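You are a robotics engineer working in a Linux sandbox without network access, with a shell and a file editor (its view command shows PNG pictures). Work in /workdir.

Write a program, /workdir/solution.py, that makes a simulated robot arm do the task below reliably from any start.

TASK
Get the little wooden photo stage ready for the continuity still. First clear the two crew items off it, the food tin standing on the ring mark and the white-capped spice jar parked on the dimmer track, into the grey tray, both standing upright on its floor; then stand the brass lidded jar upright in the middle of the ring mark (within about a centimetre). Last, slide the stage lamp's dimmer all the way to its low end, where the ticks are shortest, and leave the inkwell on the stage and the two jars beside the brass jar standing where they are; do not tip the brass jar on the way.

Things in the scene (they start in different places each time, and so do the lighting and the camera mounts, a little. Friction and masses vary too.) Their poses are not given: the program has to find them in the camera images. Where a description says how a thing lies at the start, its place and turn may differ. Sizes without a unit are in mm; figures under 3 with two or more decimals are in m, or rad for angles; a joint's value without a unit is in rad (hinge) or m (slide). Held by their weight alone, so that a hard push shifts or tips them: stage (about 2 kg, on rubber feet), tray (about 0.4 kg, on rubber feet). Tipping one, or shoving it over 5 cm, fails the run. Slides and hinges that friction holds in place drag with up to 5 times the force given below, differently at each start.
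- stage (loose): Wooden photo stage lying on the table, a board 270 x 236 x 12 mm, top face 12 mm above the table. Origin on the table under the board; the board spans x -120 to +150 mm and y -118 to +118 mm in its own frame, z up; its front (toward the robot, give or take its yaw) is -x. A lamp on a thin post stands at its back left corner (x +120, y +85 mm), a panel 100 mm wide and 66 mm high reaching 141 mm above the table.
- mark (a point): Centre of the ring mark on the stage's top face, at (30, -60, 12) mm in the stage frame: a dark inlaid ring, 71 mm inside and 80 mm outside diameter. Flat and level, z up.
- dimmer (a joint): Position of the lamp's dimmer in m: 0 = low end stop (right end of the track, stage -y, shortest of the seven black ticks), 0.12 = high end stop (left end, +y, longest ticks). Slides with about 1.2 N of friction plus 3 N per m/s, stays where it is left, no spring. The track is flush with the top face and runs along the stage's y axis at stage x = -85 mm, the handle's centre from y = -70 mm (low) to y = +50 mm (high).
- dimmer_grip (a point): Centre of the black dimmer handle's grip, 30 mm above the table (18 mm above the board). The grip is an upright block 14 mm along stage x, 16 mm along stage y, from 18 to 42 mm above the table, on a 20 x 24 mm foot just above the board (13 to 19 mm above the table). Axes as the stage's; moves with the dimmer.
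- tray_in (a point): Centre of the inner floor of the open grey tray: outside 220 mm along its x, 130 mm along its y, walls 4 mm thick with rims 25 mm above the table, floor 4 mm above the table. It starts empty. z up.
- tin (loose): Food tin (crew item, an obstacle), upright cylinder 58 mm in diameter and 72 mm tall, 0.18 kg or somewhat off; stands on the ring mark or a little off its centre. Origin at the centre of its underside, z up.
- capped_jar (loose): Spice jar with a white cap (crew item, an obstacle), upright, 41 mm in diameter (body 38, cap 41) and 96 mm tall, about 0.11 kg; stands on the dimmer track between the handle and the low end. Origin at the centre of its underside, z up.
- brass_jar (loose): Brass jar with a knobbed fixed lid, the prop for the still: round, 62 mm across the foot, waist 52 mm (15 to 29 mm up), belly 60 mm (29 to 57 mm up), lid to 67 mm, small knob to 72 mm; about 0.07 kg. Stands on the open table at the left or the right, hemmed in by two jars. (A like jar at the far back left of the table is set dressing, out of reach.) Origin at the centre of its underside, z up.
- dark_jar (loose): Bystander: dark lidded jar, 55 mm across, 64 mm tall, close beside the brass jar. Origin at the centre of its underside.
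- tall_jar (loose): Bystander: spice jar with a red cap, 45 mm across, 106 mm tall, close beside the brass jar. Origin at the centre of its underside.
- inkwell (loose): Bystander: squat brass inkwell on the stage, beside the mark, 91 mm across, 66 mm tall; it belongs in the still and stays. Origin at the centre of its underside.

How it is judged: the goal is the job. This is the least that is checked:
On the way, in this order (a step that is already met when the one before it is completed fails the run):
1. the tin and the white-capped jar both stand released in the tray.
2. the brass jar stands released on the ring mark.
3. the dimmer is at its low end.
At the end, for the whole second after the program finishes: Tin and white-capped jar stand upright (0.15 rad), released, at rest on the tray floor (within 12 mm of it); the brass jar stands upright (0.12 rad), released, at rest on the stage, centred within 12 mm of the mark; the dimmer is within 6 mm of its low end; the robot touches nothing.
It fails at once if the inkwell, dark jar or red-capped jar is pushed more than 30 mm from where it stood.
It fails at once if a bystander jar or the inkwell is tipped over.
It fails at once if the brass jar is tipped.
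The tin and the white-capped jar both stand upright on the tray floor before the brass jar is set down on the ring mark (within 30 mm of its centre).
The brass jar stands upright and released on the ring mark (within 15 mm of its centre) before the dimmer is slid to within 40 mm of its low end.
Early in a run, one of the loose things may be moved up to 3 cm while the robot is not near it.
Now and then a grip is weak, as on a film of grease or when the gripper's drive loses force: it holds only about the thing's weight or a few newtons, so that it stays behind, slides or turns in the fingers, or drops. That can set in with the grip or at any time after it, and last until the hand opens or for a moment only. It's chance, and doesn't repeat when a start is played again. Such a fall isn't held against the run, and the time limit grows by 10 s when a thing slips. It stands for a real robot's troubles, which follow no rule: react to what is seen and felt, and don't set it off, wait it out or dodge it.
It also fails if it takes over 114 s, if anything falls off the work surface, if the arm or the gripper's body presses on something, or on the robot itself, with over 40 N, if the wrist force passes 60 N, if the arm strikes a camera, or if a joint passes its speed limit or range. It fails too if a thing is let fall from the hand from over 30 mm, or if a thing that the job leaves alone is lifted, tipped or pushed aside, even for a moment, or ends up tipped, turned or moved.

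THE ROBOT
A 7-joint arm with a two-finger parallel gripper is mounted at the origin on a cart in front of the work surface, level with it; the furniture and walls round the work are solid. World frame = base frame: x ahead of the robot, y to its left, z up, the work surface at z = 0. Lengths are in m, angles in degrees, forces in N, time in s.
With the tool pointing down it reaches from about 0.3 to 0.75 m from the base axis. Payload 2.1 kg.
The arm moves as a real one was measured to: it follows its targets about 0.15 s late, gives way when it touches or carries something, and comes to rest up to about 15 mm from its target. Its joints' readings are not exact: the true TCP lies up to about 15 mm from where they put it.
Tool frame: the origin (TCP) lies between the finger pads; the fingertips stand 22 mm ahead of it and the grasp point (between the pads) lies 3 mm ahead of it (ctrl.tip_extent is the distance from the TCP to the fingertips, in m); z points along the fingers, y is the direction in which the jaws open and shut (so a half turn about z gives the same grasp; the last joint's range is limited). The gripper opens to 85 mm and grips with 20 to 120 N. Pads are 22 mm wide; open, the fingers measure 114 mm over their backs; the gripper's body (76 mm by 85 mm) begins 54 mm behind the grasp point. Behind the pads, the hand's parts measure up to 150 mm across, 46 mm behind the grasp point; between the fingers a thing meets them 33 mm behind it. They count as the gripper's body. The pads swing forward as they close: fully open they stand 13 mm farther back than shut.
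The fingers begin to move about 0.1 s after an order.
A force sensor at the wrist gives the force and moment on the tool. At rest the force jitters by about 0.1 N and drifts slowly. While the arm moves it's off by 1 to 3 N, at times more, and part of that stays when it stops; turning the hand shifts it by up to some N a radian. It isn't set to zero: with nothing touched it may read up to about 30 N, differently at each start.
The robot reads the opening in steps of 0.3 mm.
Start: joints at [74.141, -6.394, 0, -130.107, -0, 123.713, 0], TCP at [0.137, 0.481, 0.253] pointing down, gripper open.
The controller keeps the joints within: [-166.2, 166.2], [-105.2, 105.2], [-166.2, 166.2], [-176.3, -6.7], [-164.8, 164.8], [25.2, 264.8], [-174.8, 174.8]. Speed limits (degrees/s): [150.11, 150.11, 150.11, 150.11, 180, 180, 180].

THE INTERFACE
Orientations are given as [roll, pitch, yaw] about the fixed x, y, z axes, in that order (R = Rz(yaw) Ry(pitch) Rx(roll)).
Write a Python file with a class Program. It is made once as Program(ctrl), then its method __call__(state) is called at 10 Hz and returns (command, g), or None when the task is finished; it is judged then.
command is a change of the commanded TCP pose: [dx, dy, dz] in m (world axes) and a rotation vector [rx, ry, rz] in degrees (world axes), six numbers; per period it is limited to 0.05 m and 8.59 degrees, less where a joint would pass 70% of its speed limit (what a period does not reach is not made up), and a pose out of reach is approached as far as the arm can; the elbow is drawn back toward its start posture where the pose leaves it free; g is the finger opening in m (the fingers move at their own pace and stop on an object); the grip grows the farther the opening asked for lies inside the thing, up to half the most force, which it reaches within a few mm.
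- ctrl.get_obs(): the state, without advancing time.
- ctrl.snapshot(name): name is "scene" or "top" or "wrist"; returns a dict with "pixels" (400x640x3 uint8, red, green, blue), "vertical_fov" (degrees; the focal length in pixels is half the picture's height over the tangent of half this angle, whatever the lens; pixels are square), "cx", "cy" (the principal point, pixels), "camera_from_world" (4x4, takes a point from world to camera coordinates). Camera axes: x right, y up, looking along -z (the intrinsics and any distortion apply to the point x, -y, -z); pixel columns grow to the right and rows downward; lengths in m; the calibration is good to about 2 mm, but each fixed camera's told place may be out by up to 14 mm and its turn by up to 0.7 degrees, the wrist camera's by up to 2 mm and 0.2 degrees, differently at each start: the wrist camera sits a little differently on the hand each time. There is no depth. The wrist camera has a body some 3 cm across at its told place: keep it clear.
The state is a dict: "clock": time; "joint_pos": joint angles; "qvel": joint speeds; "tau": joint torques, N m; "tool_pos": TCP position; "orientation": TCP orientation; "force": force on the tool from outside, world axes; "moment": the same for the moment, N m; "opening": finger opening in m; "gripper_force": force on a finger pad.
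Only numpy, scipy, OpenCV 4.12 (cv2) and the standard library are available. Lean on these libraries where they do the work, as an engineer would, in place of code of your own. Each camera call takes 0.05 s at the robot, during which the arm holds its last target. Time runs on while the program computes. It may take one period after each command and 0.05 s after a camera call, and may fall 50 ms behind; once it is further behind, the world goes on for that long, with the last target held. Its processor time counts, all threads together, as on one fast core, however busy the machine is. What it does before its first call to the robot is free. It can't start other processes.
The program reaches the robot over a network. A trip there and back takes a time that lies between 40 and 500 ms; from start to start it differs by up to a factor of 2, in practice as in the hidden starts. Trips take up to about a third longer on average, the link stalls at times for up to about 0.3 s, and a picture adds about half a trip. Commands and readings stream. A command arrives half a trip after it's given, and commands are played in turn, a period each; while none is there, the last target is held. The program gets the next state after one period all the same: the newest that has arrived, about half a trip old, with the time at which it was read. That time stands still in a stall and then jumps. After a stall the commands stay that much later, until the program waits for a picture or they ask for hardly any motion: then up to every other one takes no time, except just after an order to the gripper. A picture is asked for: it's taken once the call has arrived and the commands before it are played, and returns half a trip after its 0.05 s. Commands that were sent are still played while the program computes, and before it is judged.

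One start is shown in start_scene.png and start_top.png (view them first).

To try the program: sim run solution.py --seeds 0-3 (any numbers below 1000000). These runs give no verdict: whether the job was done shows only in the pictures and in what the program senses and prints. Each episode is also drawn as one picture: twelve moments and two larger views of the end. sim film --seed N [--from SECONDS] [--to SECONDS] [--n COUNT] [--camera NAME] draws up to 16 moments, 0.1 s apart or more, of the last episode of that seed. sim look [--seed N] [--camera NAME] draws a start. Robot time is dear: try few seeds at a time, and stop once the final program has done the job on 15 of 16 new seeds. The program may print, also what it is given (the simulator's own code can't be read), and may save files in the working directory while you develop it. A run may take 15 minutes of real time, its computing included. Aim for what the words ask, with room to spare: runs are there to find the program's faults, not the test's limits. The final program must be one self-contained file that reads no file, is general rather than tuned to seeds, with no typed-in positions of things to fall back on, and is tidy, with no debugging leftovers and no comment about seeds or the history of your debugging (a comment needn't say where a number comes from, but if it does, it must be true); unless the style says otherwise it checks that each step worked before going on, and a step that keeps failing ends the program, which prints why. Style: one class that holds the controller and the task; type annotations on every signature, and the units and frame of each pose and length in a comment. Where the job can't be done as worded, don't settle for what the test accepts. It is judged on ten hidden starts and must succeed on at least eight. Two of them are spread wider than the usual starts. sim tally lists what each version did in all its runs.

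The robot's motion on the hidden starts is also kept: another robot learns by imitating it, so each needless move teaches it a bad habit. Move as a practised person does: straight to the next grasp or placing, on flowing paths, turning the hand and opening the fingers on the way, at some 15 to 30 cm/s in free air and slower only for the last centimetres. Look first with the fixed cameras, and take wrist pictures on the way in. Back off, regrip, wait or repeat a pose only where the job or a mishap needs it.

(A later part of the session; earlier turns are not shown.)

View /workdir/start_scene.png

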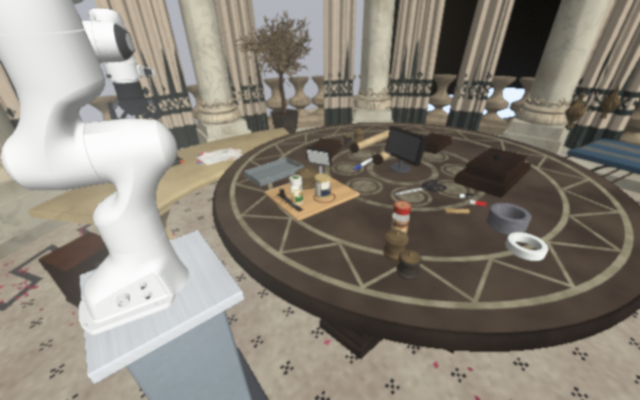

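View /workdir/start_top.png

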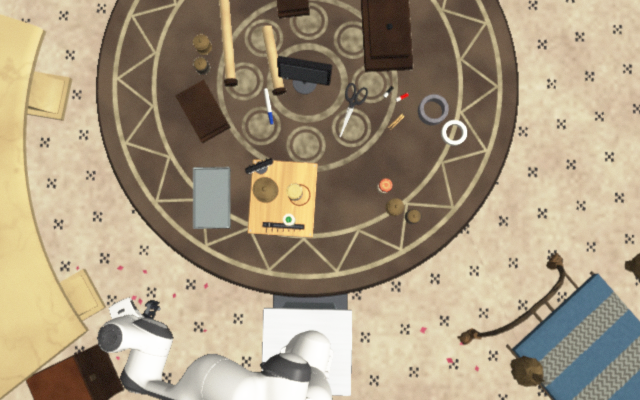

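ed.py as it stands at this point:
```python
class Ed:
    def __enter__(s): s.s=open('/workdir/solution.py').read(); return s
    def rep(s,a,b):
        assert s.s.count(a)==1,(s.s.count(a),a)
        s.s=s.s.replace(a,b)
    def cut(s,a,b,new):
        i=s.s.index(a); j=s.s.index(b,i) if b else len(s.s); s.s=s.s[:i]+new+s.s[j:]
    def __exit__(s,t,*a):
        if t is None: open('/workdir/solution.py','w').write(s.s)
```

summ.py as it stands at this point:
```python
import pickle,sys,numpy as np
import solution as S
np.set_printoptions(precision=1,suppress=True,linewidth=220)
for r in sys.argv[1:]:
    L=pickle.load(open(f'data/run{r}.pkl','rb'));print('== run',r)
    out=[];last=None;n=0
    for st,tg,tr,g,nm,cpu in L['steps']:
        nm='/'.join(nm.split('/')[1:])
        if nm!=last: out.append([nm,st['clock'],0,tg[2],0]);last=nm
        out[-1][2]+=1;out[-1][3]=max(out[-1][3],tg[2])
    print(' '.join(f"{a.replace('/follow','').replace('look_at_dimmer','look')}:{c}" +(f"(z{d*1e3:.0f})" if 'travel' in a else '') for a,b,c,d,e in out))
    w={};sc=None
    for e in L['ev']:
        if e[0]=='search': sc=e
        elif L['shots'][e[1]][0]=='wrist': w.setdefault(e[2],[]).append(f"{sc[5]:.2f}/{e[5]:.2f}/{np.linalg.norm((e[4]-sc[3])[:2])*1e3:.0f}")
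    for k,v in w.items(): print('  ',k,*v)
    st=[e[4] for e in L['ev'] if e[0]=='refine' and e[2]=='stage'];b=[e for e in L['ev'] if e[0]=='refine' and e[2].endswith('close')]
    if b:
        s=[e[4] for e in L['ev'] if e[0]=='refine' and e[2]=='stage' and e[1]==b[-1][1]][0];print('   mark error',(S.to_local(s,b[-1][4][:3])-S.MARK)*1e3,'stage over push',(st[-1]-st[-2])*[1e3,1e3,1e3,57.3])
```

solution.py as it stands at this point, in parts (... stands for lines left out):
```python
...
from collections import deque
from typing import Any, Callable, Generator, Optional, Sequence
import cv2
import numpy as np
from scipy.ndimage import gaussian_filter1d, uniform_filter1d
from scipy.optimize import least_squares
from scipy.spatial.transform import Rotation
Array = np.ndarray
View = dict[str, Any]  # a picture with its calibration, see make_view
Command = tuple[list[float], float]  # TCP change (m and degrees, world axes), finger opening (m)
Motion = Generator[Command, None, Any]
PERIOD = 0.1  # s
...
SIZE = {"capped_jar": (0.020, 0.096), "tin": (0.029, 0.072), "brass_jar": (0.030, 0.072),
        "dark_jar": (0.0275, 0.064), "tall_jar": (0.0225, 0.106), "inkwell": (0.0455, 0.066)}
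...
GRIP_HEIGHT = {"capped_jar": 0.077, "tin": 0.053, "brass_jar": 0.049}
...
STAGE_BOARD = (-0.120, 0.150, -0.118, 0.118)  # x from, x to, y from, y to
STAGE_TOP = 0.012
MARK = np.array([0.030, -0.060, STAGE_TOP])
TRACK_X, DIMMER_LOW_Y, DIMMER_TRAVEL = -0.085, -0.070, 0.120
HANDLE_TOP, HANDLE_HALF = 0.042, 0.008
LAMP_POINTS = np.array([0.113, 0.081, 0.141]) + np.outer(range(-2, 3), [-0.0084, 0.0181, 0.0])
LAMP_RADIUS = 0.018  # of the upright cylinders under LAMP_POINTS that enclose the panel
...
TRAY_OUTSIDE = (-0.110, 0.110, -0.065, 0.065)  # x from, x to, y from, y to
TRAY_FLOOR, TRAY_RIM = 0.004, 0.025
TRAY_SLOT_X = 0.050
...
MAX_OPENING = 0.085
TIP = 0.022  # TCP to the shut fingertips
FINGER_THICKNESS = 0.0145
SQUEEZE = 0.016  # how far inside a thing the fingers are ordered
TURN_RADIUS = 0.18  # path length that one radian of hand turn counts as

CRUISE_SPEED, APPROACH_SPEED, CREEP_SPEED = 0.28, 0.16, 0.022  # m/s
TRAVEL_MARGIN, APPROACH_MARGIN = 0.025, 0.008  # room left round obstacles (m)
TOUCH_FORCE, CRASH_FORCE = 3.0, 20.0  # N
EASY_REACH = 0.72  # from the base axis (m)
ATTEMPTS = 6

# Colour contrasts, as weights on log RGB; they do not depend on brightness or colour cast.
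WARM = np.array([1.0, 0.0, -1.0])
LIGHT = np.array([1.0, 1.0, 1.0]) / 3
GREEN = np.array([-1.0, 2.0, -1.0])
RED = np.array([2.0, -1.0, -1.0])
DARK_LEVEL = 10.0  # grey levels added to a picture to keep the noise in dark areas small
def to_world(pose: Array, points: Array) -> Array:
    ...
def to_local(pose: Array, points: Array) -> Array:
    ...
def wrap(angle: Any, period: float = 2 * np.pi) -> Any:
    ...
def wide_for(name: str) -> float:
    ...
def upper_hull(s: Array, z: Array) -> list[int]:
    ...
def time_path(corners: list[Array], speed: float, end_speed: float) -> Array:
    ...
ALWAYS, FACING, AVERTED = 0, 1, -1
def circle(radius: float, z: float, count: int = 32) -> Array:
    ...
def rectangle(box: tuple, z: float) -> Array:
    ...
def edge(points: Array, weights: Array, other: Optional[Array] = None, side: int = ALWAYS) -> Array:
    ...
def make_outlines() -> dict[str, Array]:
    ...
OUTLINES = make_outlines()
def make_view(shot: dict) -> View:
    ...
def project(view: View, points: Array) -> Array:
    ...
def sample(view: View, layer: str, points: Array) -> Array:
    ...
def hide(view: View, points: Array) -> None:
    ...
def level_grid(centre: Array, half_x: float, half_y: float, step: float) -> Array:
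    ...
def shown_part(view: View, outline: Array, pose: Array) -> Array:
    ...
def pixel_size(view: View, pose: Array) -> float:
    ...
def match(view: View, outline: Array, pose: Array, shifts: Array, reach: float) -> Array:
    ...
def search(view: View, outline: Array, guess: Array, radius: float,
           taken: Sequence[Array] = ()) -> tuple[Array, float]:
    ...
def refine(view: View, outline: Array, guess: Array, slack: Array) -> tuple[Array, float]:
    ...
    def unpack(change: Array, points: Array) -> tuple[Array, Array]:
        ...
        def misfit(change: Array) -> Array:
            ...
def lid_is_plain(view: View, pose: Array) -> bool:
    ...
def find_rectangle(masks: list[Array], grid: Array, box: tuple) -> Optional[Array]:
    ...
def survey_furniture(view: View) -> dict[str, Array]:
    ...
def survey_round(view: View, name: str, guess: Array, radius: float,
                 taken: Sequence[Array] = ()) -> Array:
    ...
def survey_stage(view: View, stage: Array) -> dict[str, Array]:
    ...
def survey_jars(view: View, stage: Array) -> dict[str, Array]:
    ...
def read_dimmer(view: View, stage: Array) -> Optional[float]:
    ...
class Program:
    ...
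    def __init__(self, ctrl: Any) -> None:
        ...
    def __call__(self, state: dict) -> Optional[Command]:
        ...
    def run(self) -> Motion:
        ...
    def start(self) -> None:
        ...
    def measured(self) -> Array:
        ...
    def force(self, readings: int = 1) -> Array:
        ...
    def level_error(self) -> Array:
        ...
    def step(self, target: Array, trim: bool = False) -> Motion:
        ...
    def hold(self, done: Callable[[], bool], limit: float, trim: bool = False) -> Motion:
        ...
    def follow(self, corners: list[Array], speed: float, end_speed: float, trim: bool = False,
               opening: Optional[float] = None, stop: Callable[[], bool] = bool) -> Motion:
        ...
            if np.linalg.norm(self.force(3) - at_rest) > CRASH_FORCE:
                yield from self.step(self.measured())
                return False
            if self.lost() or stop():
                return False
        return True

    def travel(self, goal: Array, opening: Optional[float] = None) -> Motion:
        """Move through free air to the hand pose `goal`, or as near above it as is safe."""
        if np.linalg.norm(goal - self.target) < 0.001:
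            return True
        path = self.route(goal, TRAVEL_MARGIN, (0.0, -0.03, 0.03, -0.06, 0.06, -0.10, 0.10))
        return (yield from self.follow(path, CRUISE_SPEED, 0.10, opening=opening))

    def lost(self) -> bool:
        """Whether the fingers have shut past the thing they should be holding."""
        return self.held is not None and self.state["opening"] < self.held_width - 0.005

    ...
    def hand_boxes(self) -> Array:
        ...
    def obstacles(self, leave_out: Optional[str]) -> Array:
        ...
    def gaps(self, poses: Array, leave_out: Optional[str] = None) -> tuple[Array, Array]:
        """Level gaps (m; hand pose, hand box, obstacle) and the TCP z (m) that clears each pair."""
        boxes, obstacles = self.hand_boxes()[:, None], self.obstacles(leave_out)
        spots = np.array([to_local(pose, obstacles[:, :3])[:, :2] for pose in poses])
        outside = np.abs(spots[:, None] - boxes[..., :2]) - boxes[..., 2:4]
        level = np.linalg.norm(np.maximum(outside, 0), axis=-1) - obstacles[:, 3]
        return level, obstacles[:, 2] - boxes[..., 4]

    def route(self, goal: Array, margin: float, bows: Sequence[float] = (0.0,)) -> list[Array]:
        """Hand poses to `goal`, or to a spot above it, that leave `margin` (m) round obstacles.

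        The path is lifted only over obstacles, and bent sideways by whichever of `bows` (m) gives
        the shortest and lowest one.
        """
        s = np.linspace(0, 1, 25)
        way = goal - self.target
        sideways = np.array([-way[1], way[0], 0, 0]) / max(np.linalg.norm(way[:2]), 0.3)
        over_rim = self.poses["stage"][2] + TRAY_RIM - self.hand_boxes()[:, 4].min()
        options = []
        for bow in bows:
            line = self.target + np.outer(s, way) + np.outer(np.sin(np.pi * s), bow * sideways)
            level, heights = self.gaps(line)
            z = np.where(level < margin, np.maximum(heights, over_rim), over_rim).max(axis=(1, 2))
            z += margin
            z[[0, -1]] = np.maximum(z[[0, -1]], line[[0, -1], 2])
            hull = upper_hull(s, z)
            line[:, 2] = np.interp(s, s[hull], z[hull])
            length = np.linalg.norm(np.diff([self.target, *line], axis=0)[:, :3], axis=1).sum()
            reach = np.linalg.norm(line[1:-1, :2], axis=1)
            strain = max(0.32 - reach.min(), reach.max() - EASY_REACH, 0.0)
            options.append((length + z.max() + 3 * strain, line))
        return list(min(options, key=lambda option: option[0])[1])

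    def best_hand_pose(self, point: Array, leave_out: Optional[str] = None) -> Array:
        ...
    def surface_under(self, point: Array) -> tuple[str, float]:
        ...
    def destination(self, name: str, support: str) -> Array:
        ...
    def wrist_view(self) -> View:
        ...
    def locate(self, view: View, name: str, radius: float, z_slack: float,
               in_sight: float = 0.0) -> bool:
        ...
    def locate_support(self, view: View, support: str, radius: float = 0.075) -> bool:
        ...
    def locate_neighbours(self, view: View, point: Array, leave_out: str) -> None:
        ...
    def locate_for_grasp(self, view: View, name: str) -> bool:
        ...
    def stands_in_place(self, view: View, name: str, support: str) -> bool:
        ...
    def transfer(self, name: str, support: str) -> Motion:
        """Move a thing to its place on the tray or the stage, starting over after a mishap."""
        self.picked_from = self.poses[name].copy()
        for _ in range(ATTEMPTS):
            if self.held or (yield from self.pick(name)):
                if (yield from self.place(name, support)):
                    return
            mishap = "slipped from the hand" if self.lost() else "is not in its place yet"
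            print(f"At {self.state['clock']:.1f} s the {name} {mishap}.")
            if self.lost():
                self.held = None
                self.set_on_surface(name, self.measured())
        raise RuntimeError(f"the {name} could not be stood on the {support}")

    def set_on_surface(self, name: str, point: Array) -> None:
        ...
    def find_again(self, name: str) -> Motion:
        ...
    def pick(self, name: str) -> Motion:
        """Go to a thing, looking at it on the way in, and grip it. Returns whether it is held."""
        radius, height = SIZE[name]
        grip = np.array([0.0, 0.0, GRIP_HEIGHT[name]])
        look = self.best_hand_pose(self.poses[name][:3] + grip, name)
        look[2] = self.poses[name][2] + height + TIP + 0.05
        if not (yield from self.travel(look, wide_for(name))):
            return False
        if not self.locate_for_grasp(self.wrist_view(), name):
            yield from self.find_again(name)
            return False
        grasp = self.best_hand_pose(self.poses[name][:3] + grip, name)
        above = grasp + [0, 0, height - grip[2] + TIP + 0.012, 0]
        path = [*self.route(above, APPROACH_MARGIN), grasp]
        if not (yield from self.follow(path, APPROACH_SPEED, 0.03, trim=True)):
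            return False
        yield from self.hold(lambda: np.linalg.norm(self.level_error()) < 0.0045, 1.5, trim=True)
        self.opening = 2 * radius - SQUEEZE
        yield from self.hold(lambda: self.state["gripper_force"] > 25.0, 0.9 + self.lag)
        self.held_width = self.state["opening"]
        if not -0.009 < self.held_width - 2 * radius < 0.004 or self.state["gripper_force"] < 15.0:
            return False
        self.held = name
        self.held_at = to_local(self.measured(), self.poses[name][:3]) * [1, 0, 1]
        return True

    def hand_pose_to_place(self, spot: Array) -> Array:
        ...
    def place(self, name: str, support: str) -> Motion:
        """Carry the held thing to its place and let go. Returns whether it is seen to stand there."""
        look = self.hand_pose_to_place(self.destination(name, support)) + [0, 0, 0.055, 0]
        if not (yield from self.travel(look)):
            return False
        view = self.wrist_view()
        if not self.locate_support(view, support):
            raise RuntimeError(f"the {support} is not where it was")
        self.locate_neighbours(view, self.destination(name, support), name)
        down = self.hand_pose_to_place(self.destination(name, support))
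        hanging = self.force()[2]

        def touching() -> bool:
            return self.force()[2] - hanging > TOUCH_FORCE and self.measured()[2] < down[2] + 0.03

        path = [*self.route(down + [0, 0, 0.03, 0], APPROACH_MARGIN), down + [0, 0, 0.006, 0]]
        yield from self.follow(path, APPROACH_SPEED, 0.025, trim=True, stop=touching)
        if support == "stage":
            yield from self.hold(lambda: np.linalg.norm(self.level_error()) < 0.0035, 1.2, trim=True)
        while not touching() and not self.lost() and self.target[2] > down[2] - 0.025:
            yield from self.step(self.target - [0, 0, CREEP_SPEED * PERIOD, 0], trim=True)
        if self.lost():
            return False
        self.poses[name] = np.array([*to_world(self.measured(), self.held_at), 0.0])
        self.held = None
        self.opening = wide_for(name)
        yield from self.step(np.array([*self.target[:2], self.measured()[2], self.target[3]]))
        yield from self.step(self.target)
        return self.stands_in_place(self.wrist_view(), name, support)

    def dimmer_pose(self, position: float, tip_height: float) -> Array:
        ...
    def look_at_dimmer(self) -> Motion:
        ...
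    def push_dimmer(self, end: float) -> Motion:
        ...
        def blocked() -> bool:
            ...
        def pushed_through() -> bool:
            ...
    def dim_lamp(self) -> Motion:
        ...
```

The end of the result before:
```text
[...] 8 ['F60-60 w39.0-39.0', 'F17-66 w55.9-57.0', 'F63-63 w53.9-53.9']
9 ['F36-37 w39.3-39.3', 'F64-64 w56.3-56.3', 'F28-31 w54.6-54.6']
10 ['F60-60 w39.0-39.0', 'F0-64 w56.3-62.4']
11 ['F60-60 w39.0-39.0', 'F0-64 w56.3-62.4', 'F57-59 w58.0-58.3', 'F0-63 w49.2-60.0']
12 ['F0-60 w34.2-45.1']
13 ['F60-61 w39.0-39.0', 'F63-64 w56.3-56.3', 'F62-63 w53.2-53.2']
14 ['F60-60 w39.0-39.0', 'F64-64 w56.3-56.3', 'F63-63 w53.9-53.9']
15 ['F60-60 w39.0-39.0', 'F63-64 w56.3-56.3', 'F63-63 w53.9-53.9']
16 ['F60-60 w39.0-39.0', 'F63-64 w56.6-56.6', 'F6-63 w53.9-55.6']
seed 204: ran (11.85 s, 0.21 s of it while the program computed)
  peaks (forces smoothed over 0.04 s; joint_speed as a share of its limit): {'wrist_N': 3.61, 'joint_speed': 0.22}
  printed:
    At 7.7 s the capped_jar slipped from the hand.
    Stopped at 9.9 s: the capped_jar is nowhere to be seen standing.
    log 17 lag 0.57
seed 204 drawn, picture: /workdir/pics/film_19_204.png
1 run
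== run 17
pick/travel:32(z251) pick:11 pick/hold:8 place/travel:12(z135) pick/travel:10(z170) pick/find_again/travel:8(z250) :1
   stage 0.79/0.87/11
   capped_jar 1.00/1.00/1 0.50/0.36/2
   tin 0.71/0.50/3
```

```bash
cd /workdir && python3 show.py 16 22 31; python3 show.py 17 4.5 11; python3 show.py 17
```

View /workdir/m.png

View /workdir/pics/film_19_204.png

```text
22.07 [653.4 267.3  66.5] 82 [-2.6 -1.6 69.5] trim [ 5.  -0.6  0. ] F [-3.4  6.2  1.8] 85 85.1 0 transfer/pick/follow 
22.17 [653.4 267.3  57.1] 82 [-3.9 -2.8 72. ] trim [ 5.  -0.6  0. ] F [-2.6  6.3  2.9] 85 85.1 0 transfer/pick/follow 
22.28 [653.4 267.3  51.4] 82 [-5.2 -4.2 62.5] trim [7.7 1.6 0. ] F [-3.7  6.4  3. ] 85 85.1 0 transfer/pick/follow 
22.39 [653.4 267.3  48.8] 82 [-4.7 -4.3 46.3] trim [8.7 2.6 0. ] F [-2.6  6.1  2.8] 85 85.1 0 transfer/pick/follow 
22.47 [653.4 267.3  47.9] 82 [-4.2 -4.1 33.7] trim [8.7 2.6 0. ] F [-2.5  6.   1.4] 85 85.1 0 transfer/pick/follow 
22.57 [653.4 267.3  47.9] 82 [-3.6 -3.9 18.5] trim [8.7 2.6 0. ] F [-2.5  6.2  1.5] 85 85.1 0 transfer/pick/follow 
22.68 [653.4 267.3  47.9] 82 [-2.5 -3.7  7.3] trim [8.7 2.6 0. ] F [-3.7  6.5  2.1] 85 85.1 0 transfer/pick/hold 
22.77 [653.4 267.3  47.9] 82 [-0.7 -2.7  2.7] trim [8.7 2.6 0. ] F [-3.6  6.   1.8] 44 85.1 0 transfer/pick/hold 
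22.89 [653.4 267.3  47.9] 82 [ 1.9 -0.6  0.6] trim [8.7 2.6 0. ] F [-3.6  6.1  2.1] 44 85.1 0 transfer/pick/hold 
22.95 [653.4 267.3  47.9] 82 [2.6 0.1 0.3] trim [8.7 2.6 0. ] F [-3.2  6.6  2.3] 44 85.1 0 transfer/pick/hold 
23.09 [653.4 267.3  47.9] 82 [3.3 0.3 0.3] trim [8.7 2.6 0. ] F [-3.3  6.1  2.2] 44 85.1 0 transfer/pick/hold 
23.18 [653.4 267.3  47.9] 82 [3.6 0.3 0.4] trim [8.7 2.6 0. ] F [-3.3  6.   1.9] 44 81.7 0 transfer/pick/hold 
23.28 [653.4 267.3  47.9] 82 [3.6 0.2 0.3] trim [8.7 2.6 0. ] F [-3.2  6.2  2. ] 44 67.1 0 transfer/pick/hold 
23.38 [653.4 267.3  49.8] 82 [ 4.   0.6 -1. ] trim [8.7 2.6 0. ] F [-4.2  5.8  2.4] 44 53.9 63 transfer/place/travel/follow 
23.49 [653.4 267.3  56.5] 82 [ 5.1  1.2 -6.8] trim [8.7 2.6 0. ] F [-3.   6.4  1.6] 44 53.9 63 transfer/place/travel/follow 
23.55 [653.4 267.3  71.2] 82 [  4.8   0.9 -22.5] trim [8.7 2.6 0. ] F [-3.6  6.3 10. ] 44 53.9 64 transfer/place/travel/follow 
23.68 [653.4 267.3  93.4] 82 [  4.7   0.9 -45.1] trim [8.7 2.6 0. ] F [-3.2  6.   2.5] 44 55.6 8 transfer/place/travel/follow 
23.78 [653.6 266.  119.8] 82 [  4.5   2.2 -71.6] trim [8.7 2.6 0. ] F [-3.6  6.1  2.8] 44 55.6 6 transfer/place/travel/follow 
23.84 [654.1 261.1 146.6] 82 [  4.2   7.2 -98.2] trim [8.7 2.6 0. ] F [-3.4  6.2  1.4] 44 55.6 6 transfer/place/travel/follow 
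23.94 [655.3 248.8 166.5] 81 [   4.3   20.1 -116.7] trim [8.7 2.6 0. ] F [-3.9  5.8  0.6] 44 55.6 6 transfer/place/travel/follow 
24.05 [657.3 229.  177.3] 79 [   7.1   42.2 -120. ] trim [8.7 2.6 0. ] F [-3.6  6.  -0.3] 44 53.9 63 transfer/place/travel/follow 
24.05 [659.8 203.8 179.8] 76 [   4.5   67.3 -122.5] trim [8.7 2.6 0. ] F [-3.6  6.  -0.3] 44 53.9 63 transfer/place/travel/follow 
24.28 [662.5 177.1 179.8] 74 [ 10.1  95.6 -69.3] trim [8.7 2.6 0. ] F [-5.   7.2  1.3] 44 53.9 63 transfer/place/travel/follow 
24.37 [665.2 150.4 179.5] 71 [  7.5 119.1 -43.6] trim [8.7 2.6 0. ] F [-3.7  6.3  3.9] 44 53.9 63 transfer/place/travel/follow 
24.48 [667.9 123.8 178.2] 69 [  3.  141.1 -22.1] trim [8.7 2.6 0. ] F [-4.2  7.7  2.6] 44 53.9 63 transfer/place/travel/follow 
24.57 [670.5  97.2 176. ] 66 [  0.9 161.4 -14.3] trim [8.7 2.6 0. ] F [-3.8  8.3  0.8] 44 53.9 63 transfer/place/travel/follow 
24.68 [673.2  70.7 173.1] 64 [  3.4 168.   -3.3] trim [8.7 2.6 0. ] F [-3.1  8.8  1.2] 44 53.9 63 transfer/place/travel/follow 
24.77 [675.9  44.1 170.2] 61 [  5.5 170.    5. ] trim [8.7 2.6 0. ] F [-2.7  7.7  1.7] 44 53.9 63 transfer/place/travel/follow 
24.84 [678.6  17.5 167.2] 59 [  5.1 176.    9.5] trim [8.7 2.6 0. ] F [-2.5  6.4  0.7] 44 53.9 63 transfer/place/travel/follow 
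24.97 [681.2  -9.  164.3] 56 [  3.6 164.4  11.6] trim [8.7 2.6 0. ] F [-3.7  6.8  0.7] 44 53.9 63 transfer/place/travel/follow 
25.06 [683.9 -35.6 161.3] 53 [  0.9 165.7  13. ] trim [8.7 2.6 0. ] F [-3.   7.7  1.8] 44 53.9 63 transfer/place/travel/follow 
25.18 [686.6 -62.1 158.4] 51 [ -1.7 161.7  13.9] trim [8.7 2.6 0. ] F [-2.   6.9  1.7] 44 53.9 63 transfer/place/travel/follow 
25.27 [689.2 -87.9 153.8] 49 [ -3.8 163.1  16.5] trim [8.7 2.6 0. ] F [-3.4  7.3  0.7] 44 53.9 63 transfer/place/travel/follow 
25.38 [ 691.4 -110.3  144.6] 46 [ -5.  156.2  23.1] trim [8.7 2.6 0. ] F [-3.6  7.   2.1] 44 53.9 63 transfer/place/travel/follow 
25.48 [ 693.1 -127.3  132.8] 45 [ -6.1 143.9  33. ] trim [8.7 2.6 0. ] F [-3.9  7.2  1.6] 44 53.9 63 transfer/place/travel/follow 
25.58 [ 694.1 -137.1  122.7] 44 [ -6.8 127.1  42. ] trim [8.7 2.6 0. ] F [-2.9  6.8  1.4] 44 53.9 63 transfer/place/travel/follow 
25.68 [ 694.6 -141.4  118.2] 43 [ -7.3 105.3  44.4] trim [8.7 2.6 0. ] F [-3.1  6.9  1.8] 44 53.9 63 transfer/place/travel/follow 
25.77 [ 694.6 -142.3  117.3] 43 [-7.9 82.3 42. ] trim [8.7 2.6 0. ] F [-4.   7.5  1.3] 44 53.9 63 transfer/place/travel/follow 
25.88 [ 694.6 -142.2  115.4] 43 [-7.4 54.9 39.2] trim [8.7 2.6 0. ] F [-3.5  6.8  1. ] 44 53.9 63 transfer/place/follow 0.04
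26.47 [ 694.3 -141.7  109. ] 43 [3.3 0.8 5.2] trim [8.7 2.6 0. ] F [-3.1  6.9  1.6] 44 53.9 63 transfer/place/follow 
26.59 [ 694.  -141.2   98.3] 43 [ 5.2  0.3 17.5] trim [8.7 2.6 0. ] F [-3.4  6.7  1.5] 44 53.9 63 transfer/place/follow 
26.69 [ 693.7 -140.7   86.7] 43 [ 5.5 -0.2 29.1] trim [8.7 2.6 0. ] F [-3.7  6.6  1.3] 44 53.9 63 transfer/place/follow 
26.79 [ 693.6 -140.6   78. ] 43 [ 5.6 -0.2 37.7] trim [8.7 2.6 0. ] F [-3.9  6.5  1.4] 44 53.9 63 transfer/place/follow 
26.90 [ 693.6 -140.6   72.6] 43 [ 5.   0.5 41. ] trim [8.7 2.6 0. ] F [-3.8  6.4  2.5] 44 53.9 63 transfer/place/follow 
26.98 [ 693.6 -140.6   69.9] 43 [ 4.2  1.5 38.4] trim [8.7 2.6 0. ] F [-3.9  6.9  2.8] 44 53.9 63 transfer/place/follow 
27.08 [ 693.6 -140.6   69. ] 43 [ 3.9  2.3 28.3] trim [6.7 1.5 0. ] F [-3.8  5.9  1.5] 44 53.9 63 transfer/place/follow 
27.10 [ 693.6 -140.6   68.9] 43 [ 3.9  2.4 26.2] trim [5.8 0.9 0. ] F [-4.3  6.4  0.8] 44 53.9 63 transfer/place/follow 
27.28 [ 693.6 -140.6   68.9] 43 [4.2 2.8 4.2] trim [5.1 0.4 0. ] F [-2.7  6.2  0.9] 44 53.9 63 transfer/place/hold 
27.39 [ 693.6 -140.6   68.9] 43 [ 4.6  2.9 -1.5] trim [5.1 0.4 0. ] F [-3.3  6.8  0.8] 44 53.9 63 transfer/place/hold 
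27.48 [ 693.6 -140.6   68.9] 43 [ 4.8  2.8 -2.2] trim [5.1 0.4 0. ] F [-3.3  6.8  2. ] 44 53.9 63 transfer/place/hold 
27.59 [ 693.6 -140.6   68.9] 43 [ 4.9  1.7 -2.2] trim [3.5 0.1 0. ] F [-3.4  6.5  1.5] 44 53.9 63 transfer/place/hold 
27.69 [ 693.6 -140.6   68.9] 43 [ 4.7  0.9 -2.2] trim [2.3 0.  0. ] F [-3.7  6.3  1.4] 44 53.9 63 transfer/place/hold 
27.79 [ 693.6 -140.6   68.9] 43 [ 4.7  0.7 -2.3] trim [ 1.4 -0.1  0. ] F [-3.4  6.4  1.1] 44 53.9 63 transfer/place/hold 
27.89 [ 693.6 -140.6   68.9] 43 [ 4.8  1.1 -2.4] trim [ 1.4 -0.1  0. ] F [-3.5  6.8  1.4] 44 53.9 63 transfer/place/hold 
27.99 [ 693.6 -140.6   68.9] 43 [ 4.7  1.3 -2.5] trim [ 1.4 -0.1  0. ] F [-3.4  6.9  1.5] 44 53.9 63 transfer/place/hold 
28.09 [ 693.6 -140.6   68.9] 43 [ 4.4  0.9 -3.1] trim [ 0.2 -0.5  0. ] F [-3.3  6.5  1.4] 44 53.9 63 transfer/place/hold 
28.19 [ 693.6 -140.6   68.9] 43 [ 3.8  0.4 -4. ] trim [-0.7 -0.4  0. ] F [-3.6  6.8  1.5] 44 53.9 63 transfer/place/hold 
28.30 [ 693.6 -140.6   68.9] 43 [ 3.9  0.2 -4.1] trim [-1.6 -0.4  0. ] F [-3.6  6.9  1.8] 44 53.9 63 transfer/place/hold 
28.38 [ 693.6 -140.6   68.9] 43 [ 3.9  0.2 -4.1] trim [-1.6 -0.4  0. ] F [-3.9  6.8  2.3] 44 53.9 63 transfer/place/hold 
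28.48 [ 693.6 -140.6   66.7] 43 [ 3.8  0.1 -1.9] trim [-1.6 -0.4  0. ] F [-3.6  7.   2.2] 44 53.9 63 transfer/place 
28.56 [ 693.6 -140.6   64.5] 43 [3.7 0.  0.3] trim [-2.5 -0.4  0. ] F [-3.5  7.2  2.4] 44 53.9 63 transfer/place 
28.56 [ 693.6 -140.6   62.3] 43 [3.7 0.  2.5] trim [-3.4 -0.4  0. ] F [-3.5  7.2  2.4] 44 53.9 63 transfer/place 
28.79 [ 693.6 -140.6   60.1] 43 [ 2.2 -0.3  4.6] trim [-3.4 -0.4  0. ] F [-3.5  6.6  1.9] 44 53.9 63 transfer/place 
28.89 [ 693.6 -140.6   57.9] 43 [ 1.8 -0.2  6.8] trim [-3.4 -0.4  0. ] F [-3.4  6.5  1.9] 44 53.9 63 transfer/place 
28.99 [ 693.6 -140.6   55.7] 43 [ 1.7 -0.2  8.9] trim [-3.4 -0.4  0. ] F [-3.6  6.8  3.2] 44 53.9 63 transfer/place 
29.07 [ 693.6 -140.6   64.5] 43 [ 1.6 -0.1  0. ] trim [-3.4 -0.4  0. ] F [-3.7  6.8  4.9] 85 53.9 63 transfer/place 
29.20 [ 693.6 -140.6   64.5] 43 [ 1.5 -0.1 -0.2] trim [-3.4 -0.4  0. ] F [-3.8  7.   7.3] 85 53.9 63 transfer/place 
29.29 [ 693.6 -140.6   66.4] 43 [ 1.3 -0.  -2.2] trim [-3.4 -0.4  0. ] F [-3.7  7.3  8.6] 85 53.9 63 dim_lamp/look_at_dimmer/travel/follow 0.04
29.86 [ 693.6 -140.6   73.1] 43 [ -1.9   0.1 -12.1] trim [-3.4 -0.4  0. ] F [-3.3  6.7  2.2] 85 85.1 0 dim_lamp/look_at_dimmer/travel/follow 
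29.99 [ 693.6 -140.6   87.9] 43 [ -1.9   0.3 -26.9] trim [-3.4 -0.4  0. ] F [-3.3  6.7  2.4] 85 85.1 0 dim_lamp/look_at_dimmer/travel/follow 
30.11 [ 693.3 -139.9  109. ] 43 [ -1.5  -0.4 -48. ] trim [-3.4 -0.4  0. ] F [-3.3  6.8  2.1] 85 85.1 0 dim_lamp/look_at_dimmer/travel/follow 
30.20 [ 690.  -133.9  126.5] 41 [  1.9  -6.4 -64.8] trim [-3.4 -0.4  0. ] F [-3.4  7.   1.5] 85 85.1 0 dim_lamp/look_at_dimmer/travel/follow 
30.29 [ 683.5 -121.8  136. ] 37 [  9.6 -18.8 -71.1] trim [-3.4 -0.4  0. ] F [-3.7  6.7  1.1] 85 85.1 0 dim_lamp/look_at_dimmer/travel/follow 
30.40 [ 674.1 -104.3  137.2] 31 [ 23.  -37.  -61.4] trim [-3.4 -0.4  0. ] F [-3.4  7.   0.8] 0 85.1 0 dim_lamp/look_at_dimmer/travel/follow 
30.50 [664.3 -86.  137.2] 26 [ 36.8 -55.3 -42.9] trim [-3.4 -0.4  0. ] F [-4.7  6.4  0.9] 0 85.1 0 dim_lamp/look_at_dimmer/travel/follow 
30.59 [654.5 -67.7 137.1] 20 [ 47.  -70.6 -22.2] trim [-3.4 -0.4  0. ] F [-1.9  6.6  1.7] 0 85.1 0 dim_lamp/look_at_dimmer/travel/follow 
30.69 [644.7 -49.5 135.9] 14 [ 53.3 -80.3  -3.2] trim [-3.4 -0.4  0. ] F [-1.7  6.1  3.8] 0 84.4 0 dim_lamp/look_at_dimmer/travel/follow 
30.81 [635.  -31.3 133.1] 8 [ 52.3 -78.3   5.3] trim [-3.4 -0.4  0. ] F [-4.4  7.1  4.3] 0 69.5 0 dim_lamp/look_at_dimmer/travel/follow 
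30.89 [625.4 -13.5 128.7] 2 [ 50.6 -76.7   6.7] trim [-3.4 -0.4  0. ] F [-3.1  7.7  2.4] 0 57.3 0 dim_lamp/look_at_dimmer/travel/follow 
30.99 [616.8   2.4 124.5] -3 [ 47.5 -70.9   7.4] trim [-3.4 -0.4  0. ] F [-3.5  7.2  2.1] 0 42.0 0 dim_lamp/look_at_dimmer/travel/follow 
4.68 [598.2 -56.1 172. ] -10 [ 4. -4.  6.] trim [0. 0. 0.] F [ 0.9  0.8 -2.5] 74 73.9 0 transfer/pick/follow 
4.78 [595.2 -54.7 160.7] -10 [ 7.  -5.2 17.5] trim [0. 0. 0.] F [ 1.1  0.5 -2.6] 74 73.9 0 transfer/pick/follow 
4.88 [592.6 -53.4 145.9] -10 [ 9.6 -6.7 32.3] trim [0. 0. 0.] F [ 1.1  0.5 -2.6] 74 73.9 0 transfer/pick/follow 
4.97 [591.1 -52.7 130.4] -10 [11.1 -7.3 47.6] trim [0. 0. 0.] F [ 1.   0.6 -2.5] 74 73.9 0 transfer/pick/follow 
5.08 [590.8 -52.6 116.3] -10 [11.2 -6.7 61.1] trim [0. 0. 0.] F [ 0.9  0.5 -2.5] 74 73.9 0 transfer/pick/follow 
5.14 [590.8 -52.6 105.1] -10 [10.9 -6.1 71. ] trim [0. 0. 0.] F [ 1.5  0.3 -1.6] 74 73.9 0 transfer/pick/follow 
5.27 [590.8 -52.6  97.8] -10 [ 5.9 -4.2 69.5] trim [0. 0. 0.] F [ 0.4  1.5 -2.1] 74 73.9 0 transfer/pick/follow 
5.36 [590.8 -52.6  93.9] -10 [ 0.2 -2.8 61.1] trim [0. 0. 0.] F [ 0.8  0.7 -2.3] 74 73.9 0 transfer/pick/follow 
5.47 [590.8 -52.6  92.3] -10 [-3.7 -1.7 43.5] trim [0. 0. 0.] F [ 0.3  1.  -3.2] 74 73.9 0 transfer/pick/follow 
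5.57 [590.8 -52.6  92.1] -10 [-4.8 -1.4 28.9] trim [2.4 0.7 0. ] F [ 0.7  2.2 -3.9] 74 73.9 0 transfer/pick/follow 
5.63 [590.8 -52.6  92.1] -10 [-4.7 -1.5 19.6] trim [3.5 1.1 0. ] F [ 1.4  1.  -2.4] 74 73.9 0 transfer/pick/hold 
5.72 [590.8 -52.6  92.1] -10 [-4.1 -1.8 10.4] trim [3.5 1.1 0. ] F [ 0.7  0.5 -2.7] 24 73.9 0 transfer/pick/hold 
5.87 [590.8 -52.6  92.1] -10 [-3.2 -2.1  1.3] trim [3.5 1.1 0. ] F [ 1.5  1.  -3.4] 24 73.9 0 transfer/pick/hold 
5.98 [590.8 -52.6  92.1] -10 [-2.6 -1.6 -0.2] trim [3.5 1.1 0. ] F [ 1.2  0.4 -3. ] 24 73.9 0 transfer/pick/hold 
6.06 [590.8 -52.6  92.1] -10 [-2.1 -1.  -0.4] trim [3.5 1.1 0. ] F [ 0.8  0.4 -2.5] 24 73.9 0 transfer/pick/hold 
6.17 [590.8 -52.6  92.1] -10 [-1.4  0.3 -0.6] trim [3.5 1.1 0. ] F [ 0.9  0.1 -3.2] 24 72.5 0 transfer/pick/hold 
6.24 [590.8 -52.6  92.1] -10 [-1.   1.  -0.6] trim [3.5 1.1 0. ] F [ 1.4  0.6 -2.7] 24 62.4 0 transfer/pick/hold 
6.38 [590.8 -52.6  92.1] -10 [-0.7  1.6 -0.8] trim [3.5 1.1 0. ] F [ 1.1  0.6 -2.6] 24 42.4 0 transfer/pick/hold 
6.48 [590.8 -52.6  93.9] -10 [ 0.3  1.7 -2.1] trim [3.5 1.1 0. ] F [ 1.   0.3 -3.7] 24 39.0 60 transfer/place/travel/follow 
6.58 [590.8 -52.6 100.6] -10 [ 0.3  1.9 -9.1] trim [3.5 1.1 0. ] F [ 0.5  0.2 -1.3] 24 39.0 60 transfer/place/travel/follow 
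6.64 [590.3 -55.2 112.8] -10 [  1.    4.5 -21.2] trim [3.5 1.1 0. ] F [ 0.7  0.3 -1. ] 24 39.0 60 transfer/place/travel/follow 
6.77 [587.8 -66.6 123.5] -10 [  3.7  15.9 -32. ] trim [3.5 1.1 0. ] F [ 0.8  0.4 -0.7] 24 39.0 60 transfer/place/travel/follow 
6.88 [583.3 -87.2 129.7] -10 [  8.4  36.6 -38.1] trim [3.5 1.1 0. ] F [ 0.5  0.3 -0.9] 24 39.0 60 transfer/place/travel/follow 
6.97 [ 577.4 -114.3  130.7] -10 [ 14.3  64.  -39.2] trim [3.5 1.1 0. ] F [ 1.   0.3 -3.3] 24 42.0 0 transfer/place/travel/follow 
7.02 [ 571.5 -141.7  131.4] -10 [ 20.6  91.4 -39.7] trim [3.5 1.1 0. ] F [ 0.9  0.2 -3.5] 24 42.0 0 transfer/place/travel/follow 
7.17 [ 565.6 -169.   132.1] -10 [ 31.6 117.  -32.6] trim [3.5 1.1 0. ] F [ 0.6  1.8 -3.6] 24 42.0 0 transfer/place/travel/follow 
7.28 [ 559.6 -196.4  132.8] -10 [ 40.5 137.7 -22. ] trim [3.5 1.1 0. ] F [ 0.5  1.2 -3.5] 24 42.0 0 transfer/place/travel/follow 
7.35 [ 553.7 -223.7  133.5] -10 [ 45.6 154.2 -13.9] trim [3.5 1.1 0. ] F [ 1.6  2.2 -3.1] 24 42.0 1 transfer/place/travel/follow 
7.46 [ 547.8 -251.1  134.2] -10 [ 47.  155.4  -5.9] trim [3.5 1.1 0. ] F [ 1.4  2.5 -2.2] 24 42.0 0 transfer/place/travel/follow 
7.53 [ 541.8 -278.5  134.9] -10 [ 48.5 162.1  -4.6] trim [3.5 1.1 0. ] F [ 2.5  1.3 -3.3] 24 35.9 0 transfer/place/travel/follow 
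7.67 [ 542.3 -276.8  135.4] -10 [ 35.4 113.4  -5.5] trim [3.5 1.1 0. ] F [ 0.7  0.7 -2.6] 74 24.1 0 transfer/pick/travel/follow 
7.77 [ 544.1 -271.1  137.2] -9 [26.  82.7 -7.1] trim [3.5 1.1 0. ] F [ 2.1  1.1 -3.7] 74 24.1 0 transfer/pick/travel/follow 
7.85 [ 548.1 -258.4  141.1] -8 [ 14.9  48.8 -10.7] trim [3.5 1.1 0. ] F [ 3.1  0.7 -3.3] 74 24.1 0 transfer/pick/travel/follow 
7.97 [ 554.  -239.3  146.9] -5 [ -1.2  -2.7 -13.9] trim [3.5 1.1 0. ] F [ 2.6 -1.3 -2.3] 74 24.1 0 transfer/pick/travel/follow 
7.99 [ 561.1 -216.5  154. ] -3 [ -9.6 -30.  -20.4] trim [3.5 1.1 0. ] F [ 2.4 -0.2 -3.3] 74 24.1 0 transfer/pick/travel/follow 
8.17 [ 568.  -194.5  160.7] 0 [-27.3 -90.5 -23.7] trim [3.5 1.1 0. ] F [ 0.4 -2.9 -2.4] 74 35.9 0 transfer/pick/travel/follow 
8.28 [ 573.4 -177.2  166. ] 2 [ -30.2 -104.8  -29.5] trim [3.5 1.1 0. ] F [-0.  -2.  -3.2] 74 52.2 0 transfer/pick/travel/follow 
8.37 [ 576.4 -167.5  169. ] 4 [ -25.8 -100.1  -32.6] trim [3.5 1.1 0. ] F [ 2.  -0.2 -4.7] 74 65.4 0 transfer/pick/travel/follow 
8.45 [ 577.6 -163.8  170.2] 4 [-18.9 -88.1 -32.7] trim [3.5 1.1 0. ] F [ 1.  -0.6 -3. ] 74 73.9 0 transfer/pick/travel/follow 
8.57 [ 577.7 -163.5  170.3] 4 [ -8.4 -63.4 -27.6] trim [3.5 1.1 0. ] F [ 0.8  0.9 -3.8] 74 73.9 0 transfer/pick/travel/follow 
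8.68 [ 577.7 -163.5  172.2] 4 [  0.1 -37.6 -20.9] trim [3.5 1.1 0. ] F [ 1.4  1.3 -3.7] 74 73.9 0 transfer/pick/find_again/travel/follow 
9.23 [ 577.7 -163.5  178.9] 4 [  9.4   2.5 -11.3] trim [3.5 1.1 0. ] F [ 1.1  0.3 -3. ] 74 73.9 0 transfer/pick/find_again/travel/follow 
9.34 [ 577.7 -163.5  193.5] 4 [  9.4   2.5 -25.9] trim [3.5 1.1 0. ] F [ 1.3  0.3 -2.8] 74 73.9 0 transfer/pick/find_again/travel/follow 
9.44 [ 577.7 -163.5  213.5] 4 [  9.4   2.5 -45.9] trim [3.5 1.1 0. ] F [ 1.1  0.2 -3. ] 74 73.9 0 transfer/pick/find_again/travel/follow 
9.54 [ 577.7 -163.5  232.8] 4 [  9.4   2.4 -65.2] trim [3.5 1.1 0. ] F [ 1.1  0.3 -2.9] 74 73.9 0 transfer/pick/find_again/travel/follow 
9.63 [ 577.7 -163.5  244.8] 4 [  9.5   2.3 -76.7] trim [3.5 1.1 0. ] F [ 1.4  0.1 -3.1] 74 73.9 0 transfer/pick/find_again/travel/follow 
9.73 [ 577.7 -163.5  249.5] 4 [ 10.1   2.1 -76.7] trim [3.5 1.1 0. ] F [ 1.   0.7 -4. ] 74 73.9 0 transfer/pick/find_again/travel/follow 
9.84 [ 577.7 -163.5  250. ] 4 [ 11.8   1.7 -62.4] trim [3.5 1.1 0. ] F [ 2.4  0.5 -3.8] 74 73.9 0 transfer/pick/find_again/travel/follow 
9.89 [ 577.7 -163.5  250. ] 4 [ 12.5   1.5 -52.2] trim [3.5 1.1 0. ] F [ 1.6  0.6 -3.5] 74 73.9 0  0.13
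2 4.6 stage pos [651.3 -43.6   2.3] -10.3 moved [-10.4   4.5   2.3] score 0.79 agree 0.87
2 4.6 capped_jar pos [590.8 -52.6  15.1] 0.0 moved [0.7 1.  0.8] score 1.00 agree 1.00
2 4.6 tin pos [656.6 -95.8  14.3] 0.0 moved [ 2.2 -1.8  0. ] score 0.71 agree 0.50
4 10.3 capped_jar pos [ 635.4 -222.     2.1] 0.0 moved [-1.3  1.4 -0.1] score 0.50 agree 0.36
```

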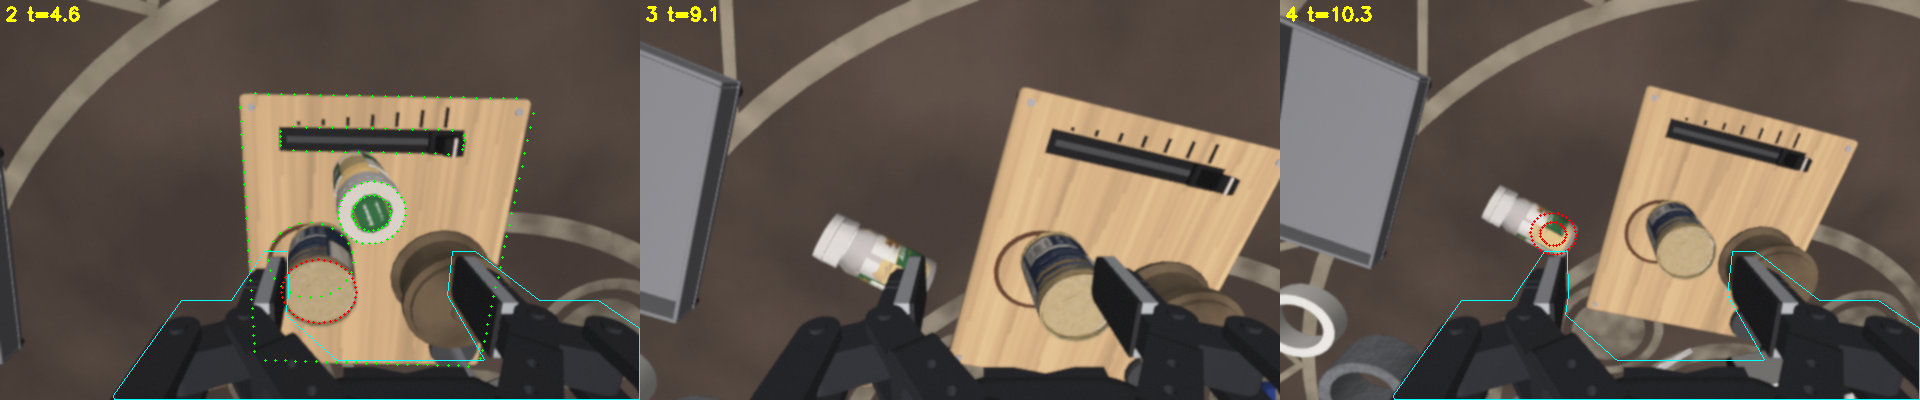

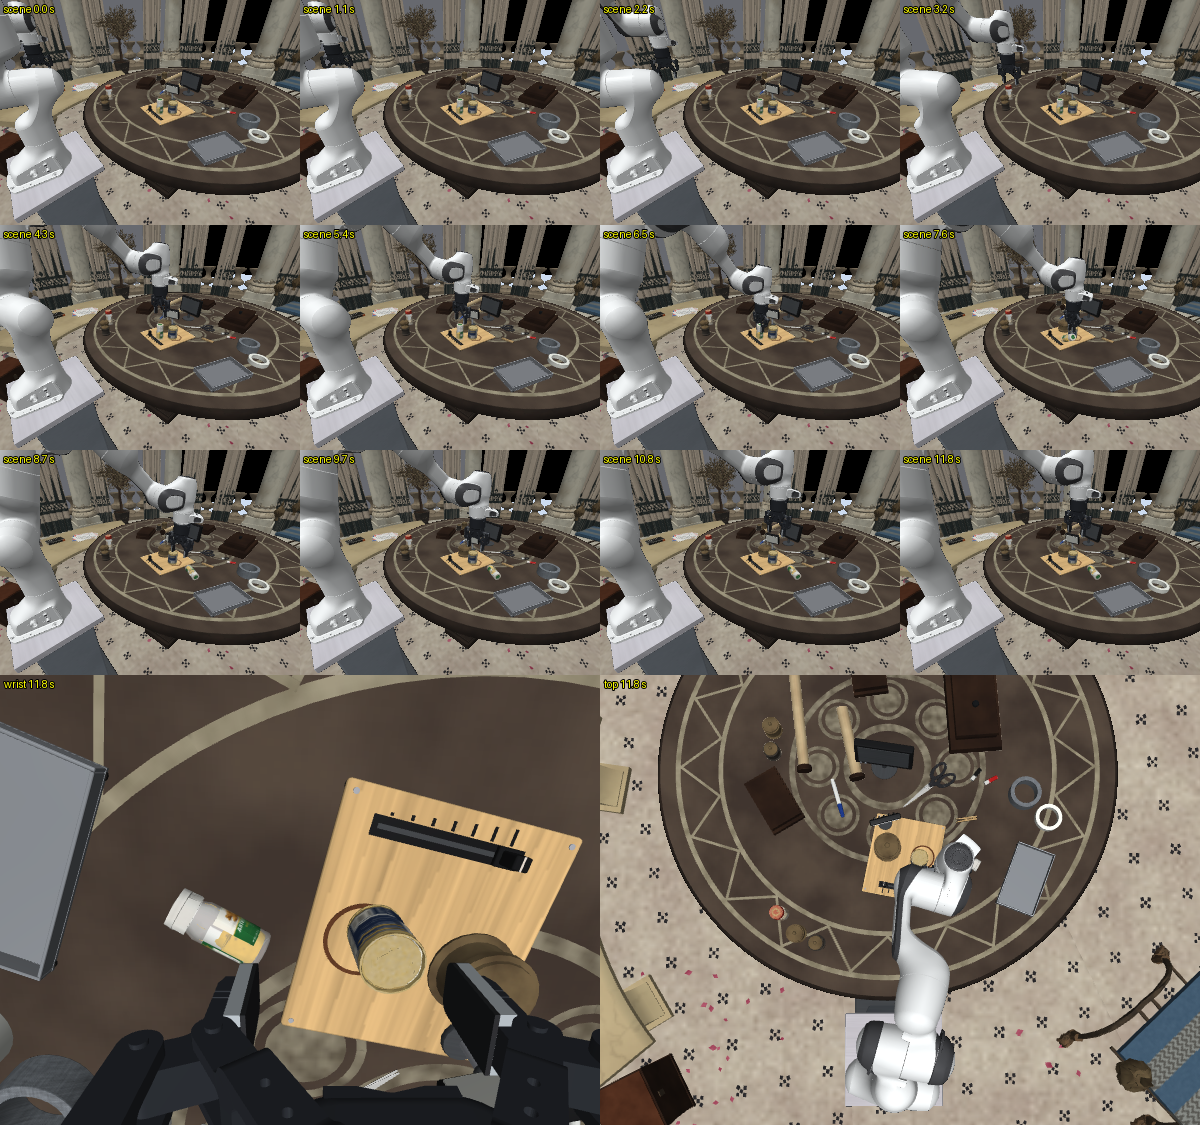

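```bash
cd /workdir && python3 - <<'E'
from ed import Ed
with Ed() as e:
    e.rep('''    def travel(self, goal: Array, opening: Optional[float] = None) -> Motion:
        """Move through free air to the hand pose `goal`, or as near above it as is safe."""
        if np.linalg.norm(goal - self.target) < 0.001:
            return True
        path = self.route(goal, TRAVEL_MARGIN, (0.0, -0.03, 0.03, -0.06, 0.06, -0.10, 0.10))
''','''    def travel(self, goal: Array, opening: Optional[float] = None, lift_to: float = 0.0) -> Motion:
        """Move through free air to the hand pose `goal`, or as near above it as is safe.

        The TCP first rises straight to `lift_to` (m, world z); `opening` (m) is as in `follow`.
        """
        if np.linalg.norm(goal - self.target) < 0.001:
            return True
        path = self.route(goal, TRAVEL_MARGIN, BOWS, lift_to)
''')
    e.rep('''    def route(self, goal: Array, margin: float, bows: Sequence[float] = (0.0,)) -> list[Array]:
''','''    def route(self, goal: Array, margin: float, bows: Sequence[float] = (0.0,),
              lift_to: float = 0.0) -> list[Array]:
''')
    e.rep('''        The path is lifted only over obstacles, and bent sideways by whichever of `bows` (m) gives
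        the shortest and lowest one.
''','''        The path starts no lower than `lift_to` (m, world z), is otherwise lifted only over
        obstacles, and is bent sideways by whichever of `bows` (m) gives the shortest and lowest.
''')
    e.rep('''            z[[0, -1]] = np.maximum(z[[0, -1]], line[[0, -1], 2])
''','''            z[0], z[-1] = max(z[0], self.target[2], lift_to), max(z[-1], goal[2])
''')
    e.rep('''TOUCH_FORCE, CRASH_FORCE = 3.0, 20.0  # N
''','''BOWS = (0.0, -0.03, 0.03, -0.06, 0.06, -0.10, 0.10)  # sideways bends tried for a long move (m)
TOUCH_FORCE, CRASH_FORCE, FIRM_GRIP = 3.0, 20.0, 20.0  # N
''')
    e.rep('''        if not (yield from self.travel(look)):
''','''        # Straight up until the fingers are above its top, so as not to tip a thing that stays behind.
        clear = self.poses[name][2] + SIZE[name][1] + TIP + 0.018
        if not (yield from self.travel(look, lift_to=clear)):
''')
    e.rep('''                self.held = None
                self.set_on_surface(name, self.measured())
''','''                self.held = None
                if np.linalg.norm((self.measured() - self.poses[name])[:2]) > 0.06:
                    self.set_on_surface(name, self.measured())
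''')
    e.rep('''self.state["gripper_force"] > 25.0, 0.9 + self.lag)
        self.held_width = self.state["opening"]
        if not -0.009 < self.held_width - 2 * radius < 0.004 or self.state["gripper_force"] < 15.0:
            return False
''','''self.state["gripper_force"] > FIRM_GRIP, 0.6 + self.lag)
        self.held_width = self.state["opening"]
        if not firm or not -0.009 < self.held_width - 2 * radius < 0.004:
            return False
''')
    e.rep('''        yield from self.hold(lambda: self.state["gripper_force"]''','''        firm = yield from self.hold(lambda: self.state["gripper_force"]''')
    e.rep("0.6 + self.lag","0.8 + self.lag")
    e.rep("< 0.0035, 1.2, trim=True","< 0.004, 1.2, trim=True")
E
sed -i 's/k<7/k<8/' staytail.py
cat solution.py devtail.py staytail.py > dev.py; sim run dev.py --seeds 204; python3 summ.py 18
```

```text
seed 204: ran (63.92 s, 0.24 s of it while the program computed)
  peaks (forces smoothed over 0.04 s; joint_speed as a share of its limit): {'wrist_N': 11.81, 'joint_speed': 0.52}
  printed:
    At 7.7 s the capped_jar slipped from the hand.
    At 10.2 s the capped_jar is not in its place yet.
    At 24.4 s the tin slipped from the hand.
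    At 27.1 s the tin is not in its place yet.
    At 31.4 s the tin slipped from the hand.
    At 47.5 s the brass_jar slipped from the hand.
    The dimmer is 1.5 mm from its low end.
    Done at 62.5 s.
    log 18 lag 0.57
seed 204 drawn, picture: /workdir/pics/film_20_204.png
1 run
== run 18
pick/travel:32(z251) pick:11 pick/hold:8 place/travel:12(z150) pick/travel:10(z182) pick/find_again/travel:7(z250) pick/travel:12(z249) pick:11 pick/hold:7 place/travel:20(z148) place:9 place:12 pick/travel:22(z157) pick:11 pick/hold:6 place/travel:12(z123) pick/travel:9(z145) pick/find_again/travel:9(z250) pick/travel:10(z249) pick:11 pick/hold:7 place/travel:10(z122) pick/travel:11(z154) pick:11 pick/hold:7 place/travel:20(z122) place:9 place:12 pick/travel:37(z146) pick:12 pick/hold:11 place/travel:12(z137) pick/travel:11(z141) pick:11 pick/hold:7 place/travel:26(z139) place:9 place:13 look/travel:17(z138) push_dimmer:20 push_dimmer:4 push_dimmer:9 :1
   stage 0.79/0.87/11 0.81/0.88/3 0.89/0.82/3 0.84/0.81/2 0.82/0.85/1 0.77/0.84/0 0.97/0.92/2 0.78/0.81/2 0.90/0.90/6 0.95/0.97/4
   capped_jar 1.00/1.00/1 0.99/1.00/2 1.00/1.00/2 0.99/0.91/3 0.99/0.98/2
   tin 0.71/0.47/3 0.78/0.68/1 0.67/0.72/2 0.47/0.70/46 0.66/0.70/5 0.70/0.65/5 0.70/0.70/21 0.78/0.67/1
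   inkwell 0.60/0.67/5
   tray 0.76/1.00/23 0.96/0.85/4
   brass_jar 0.90/1.00/8 0.93/0.95/8
   dark_jar 0.94/1.00/2 0.87/0.91/8
   tall_jar 0.76/1.00/6 0.88/1.00/1
   brass_jar close 0.44/0.78/2
   mark error [ 0.8 -0.5  3.5] stage over push [-3.8  1.2 -2.2 -0.2]
```

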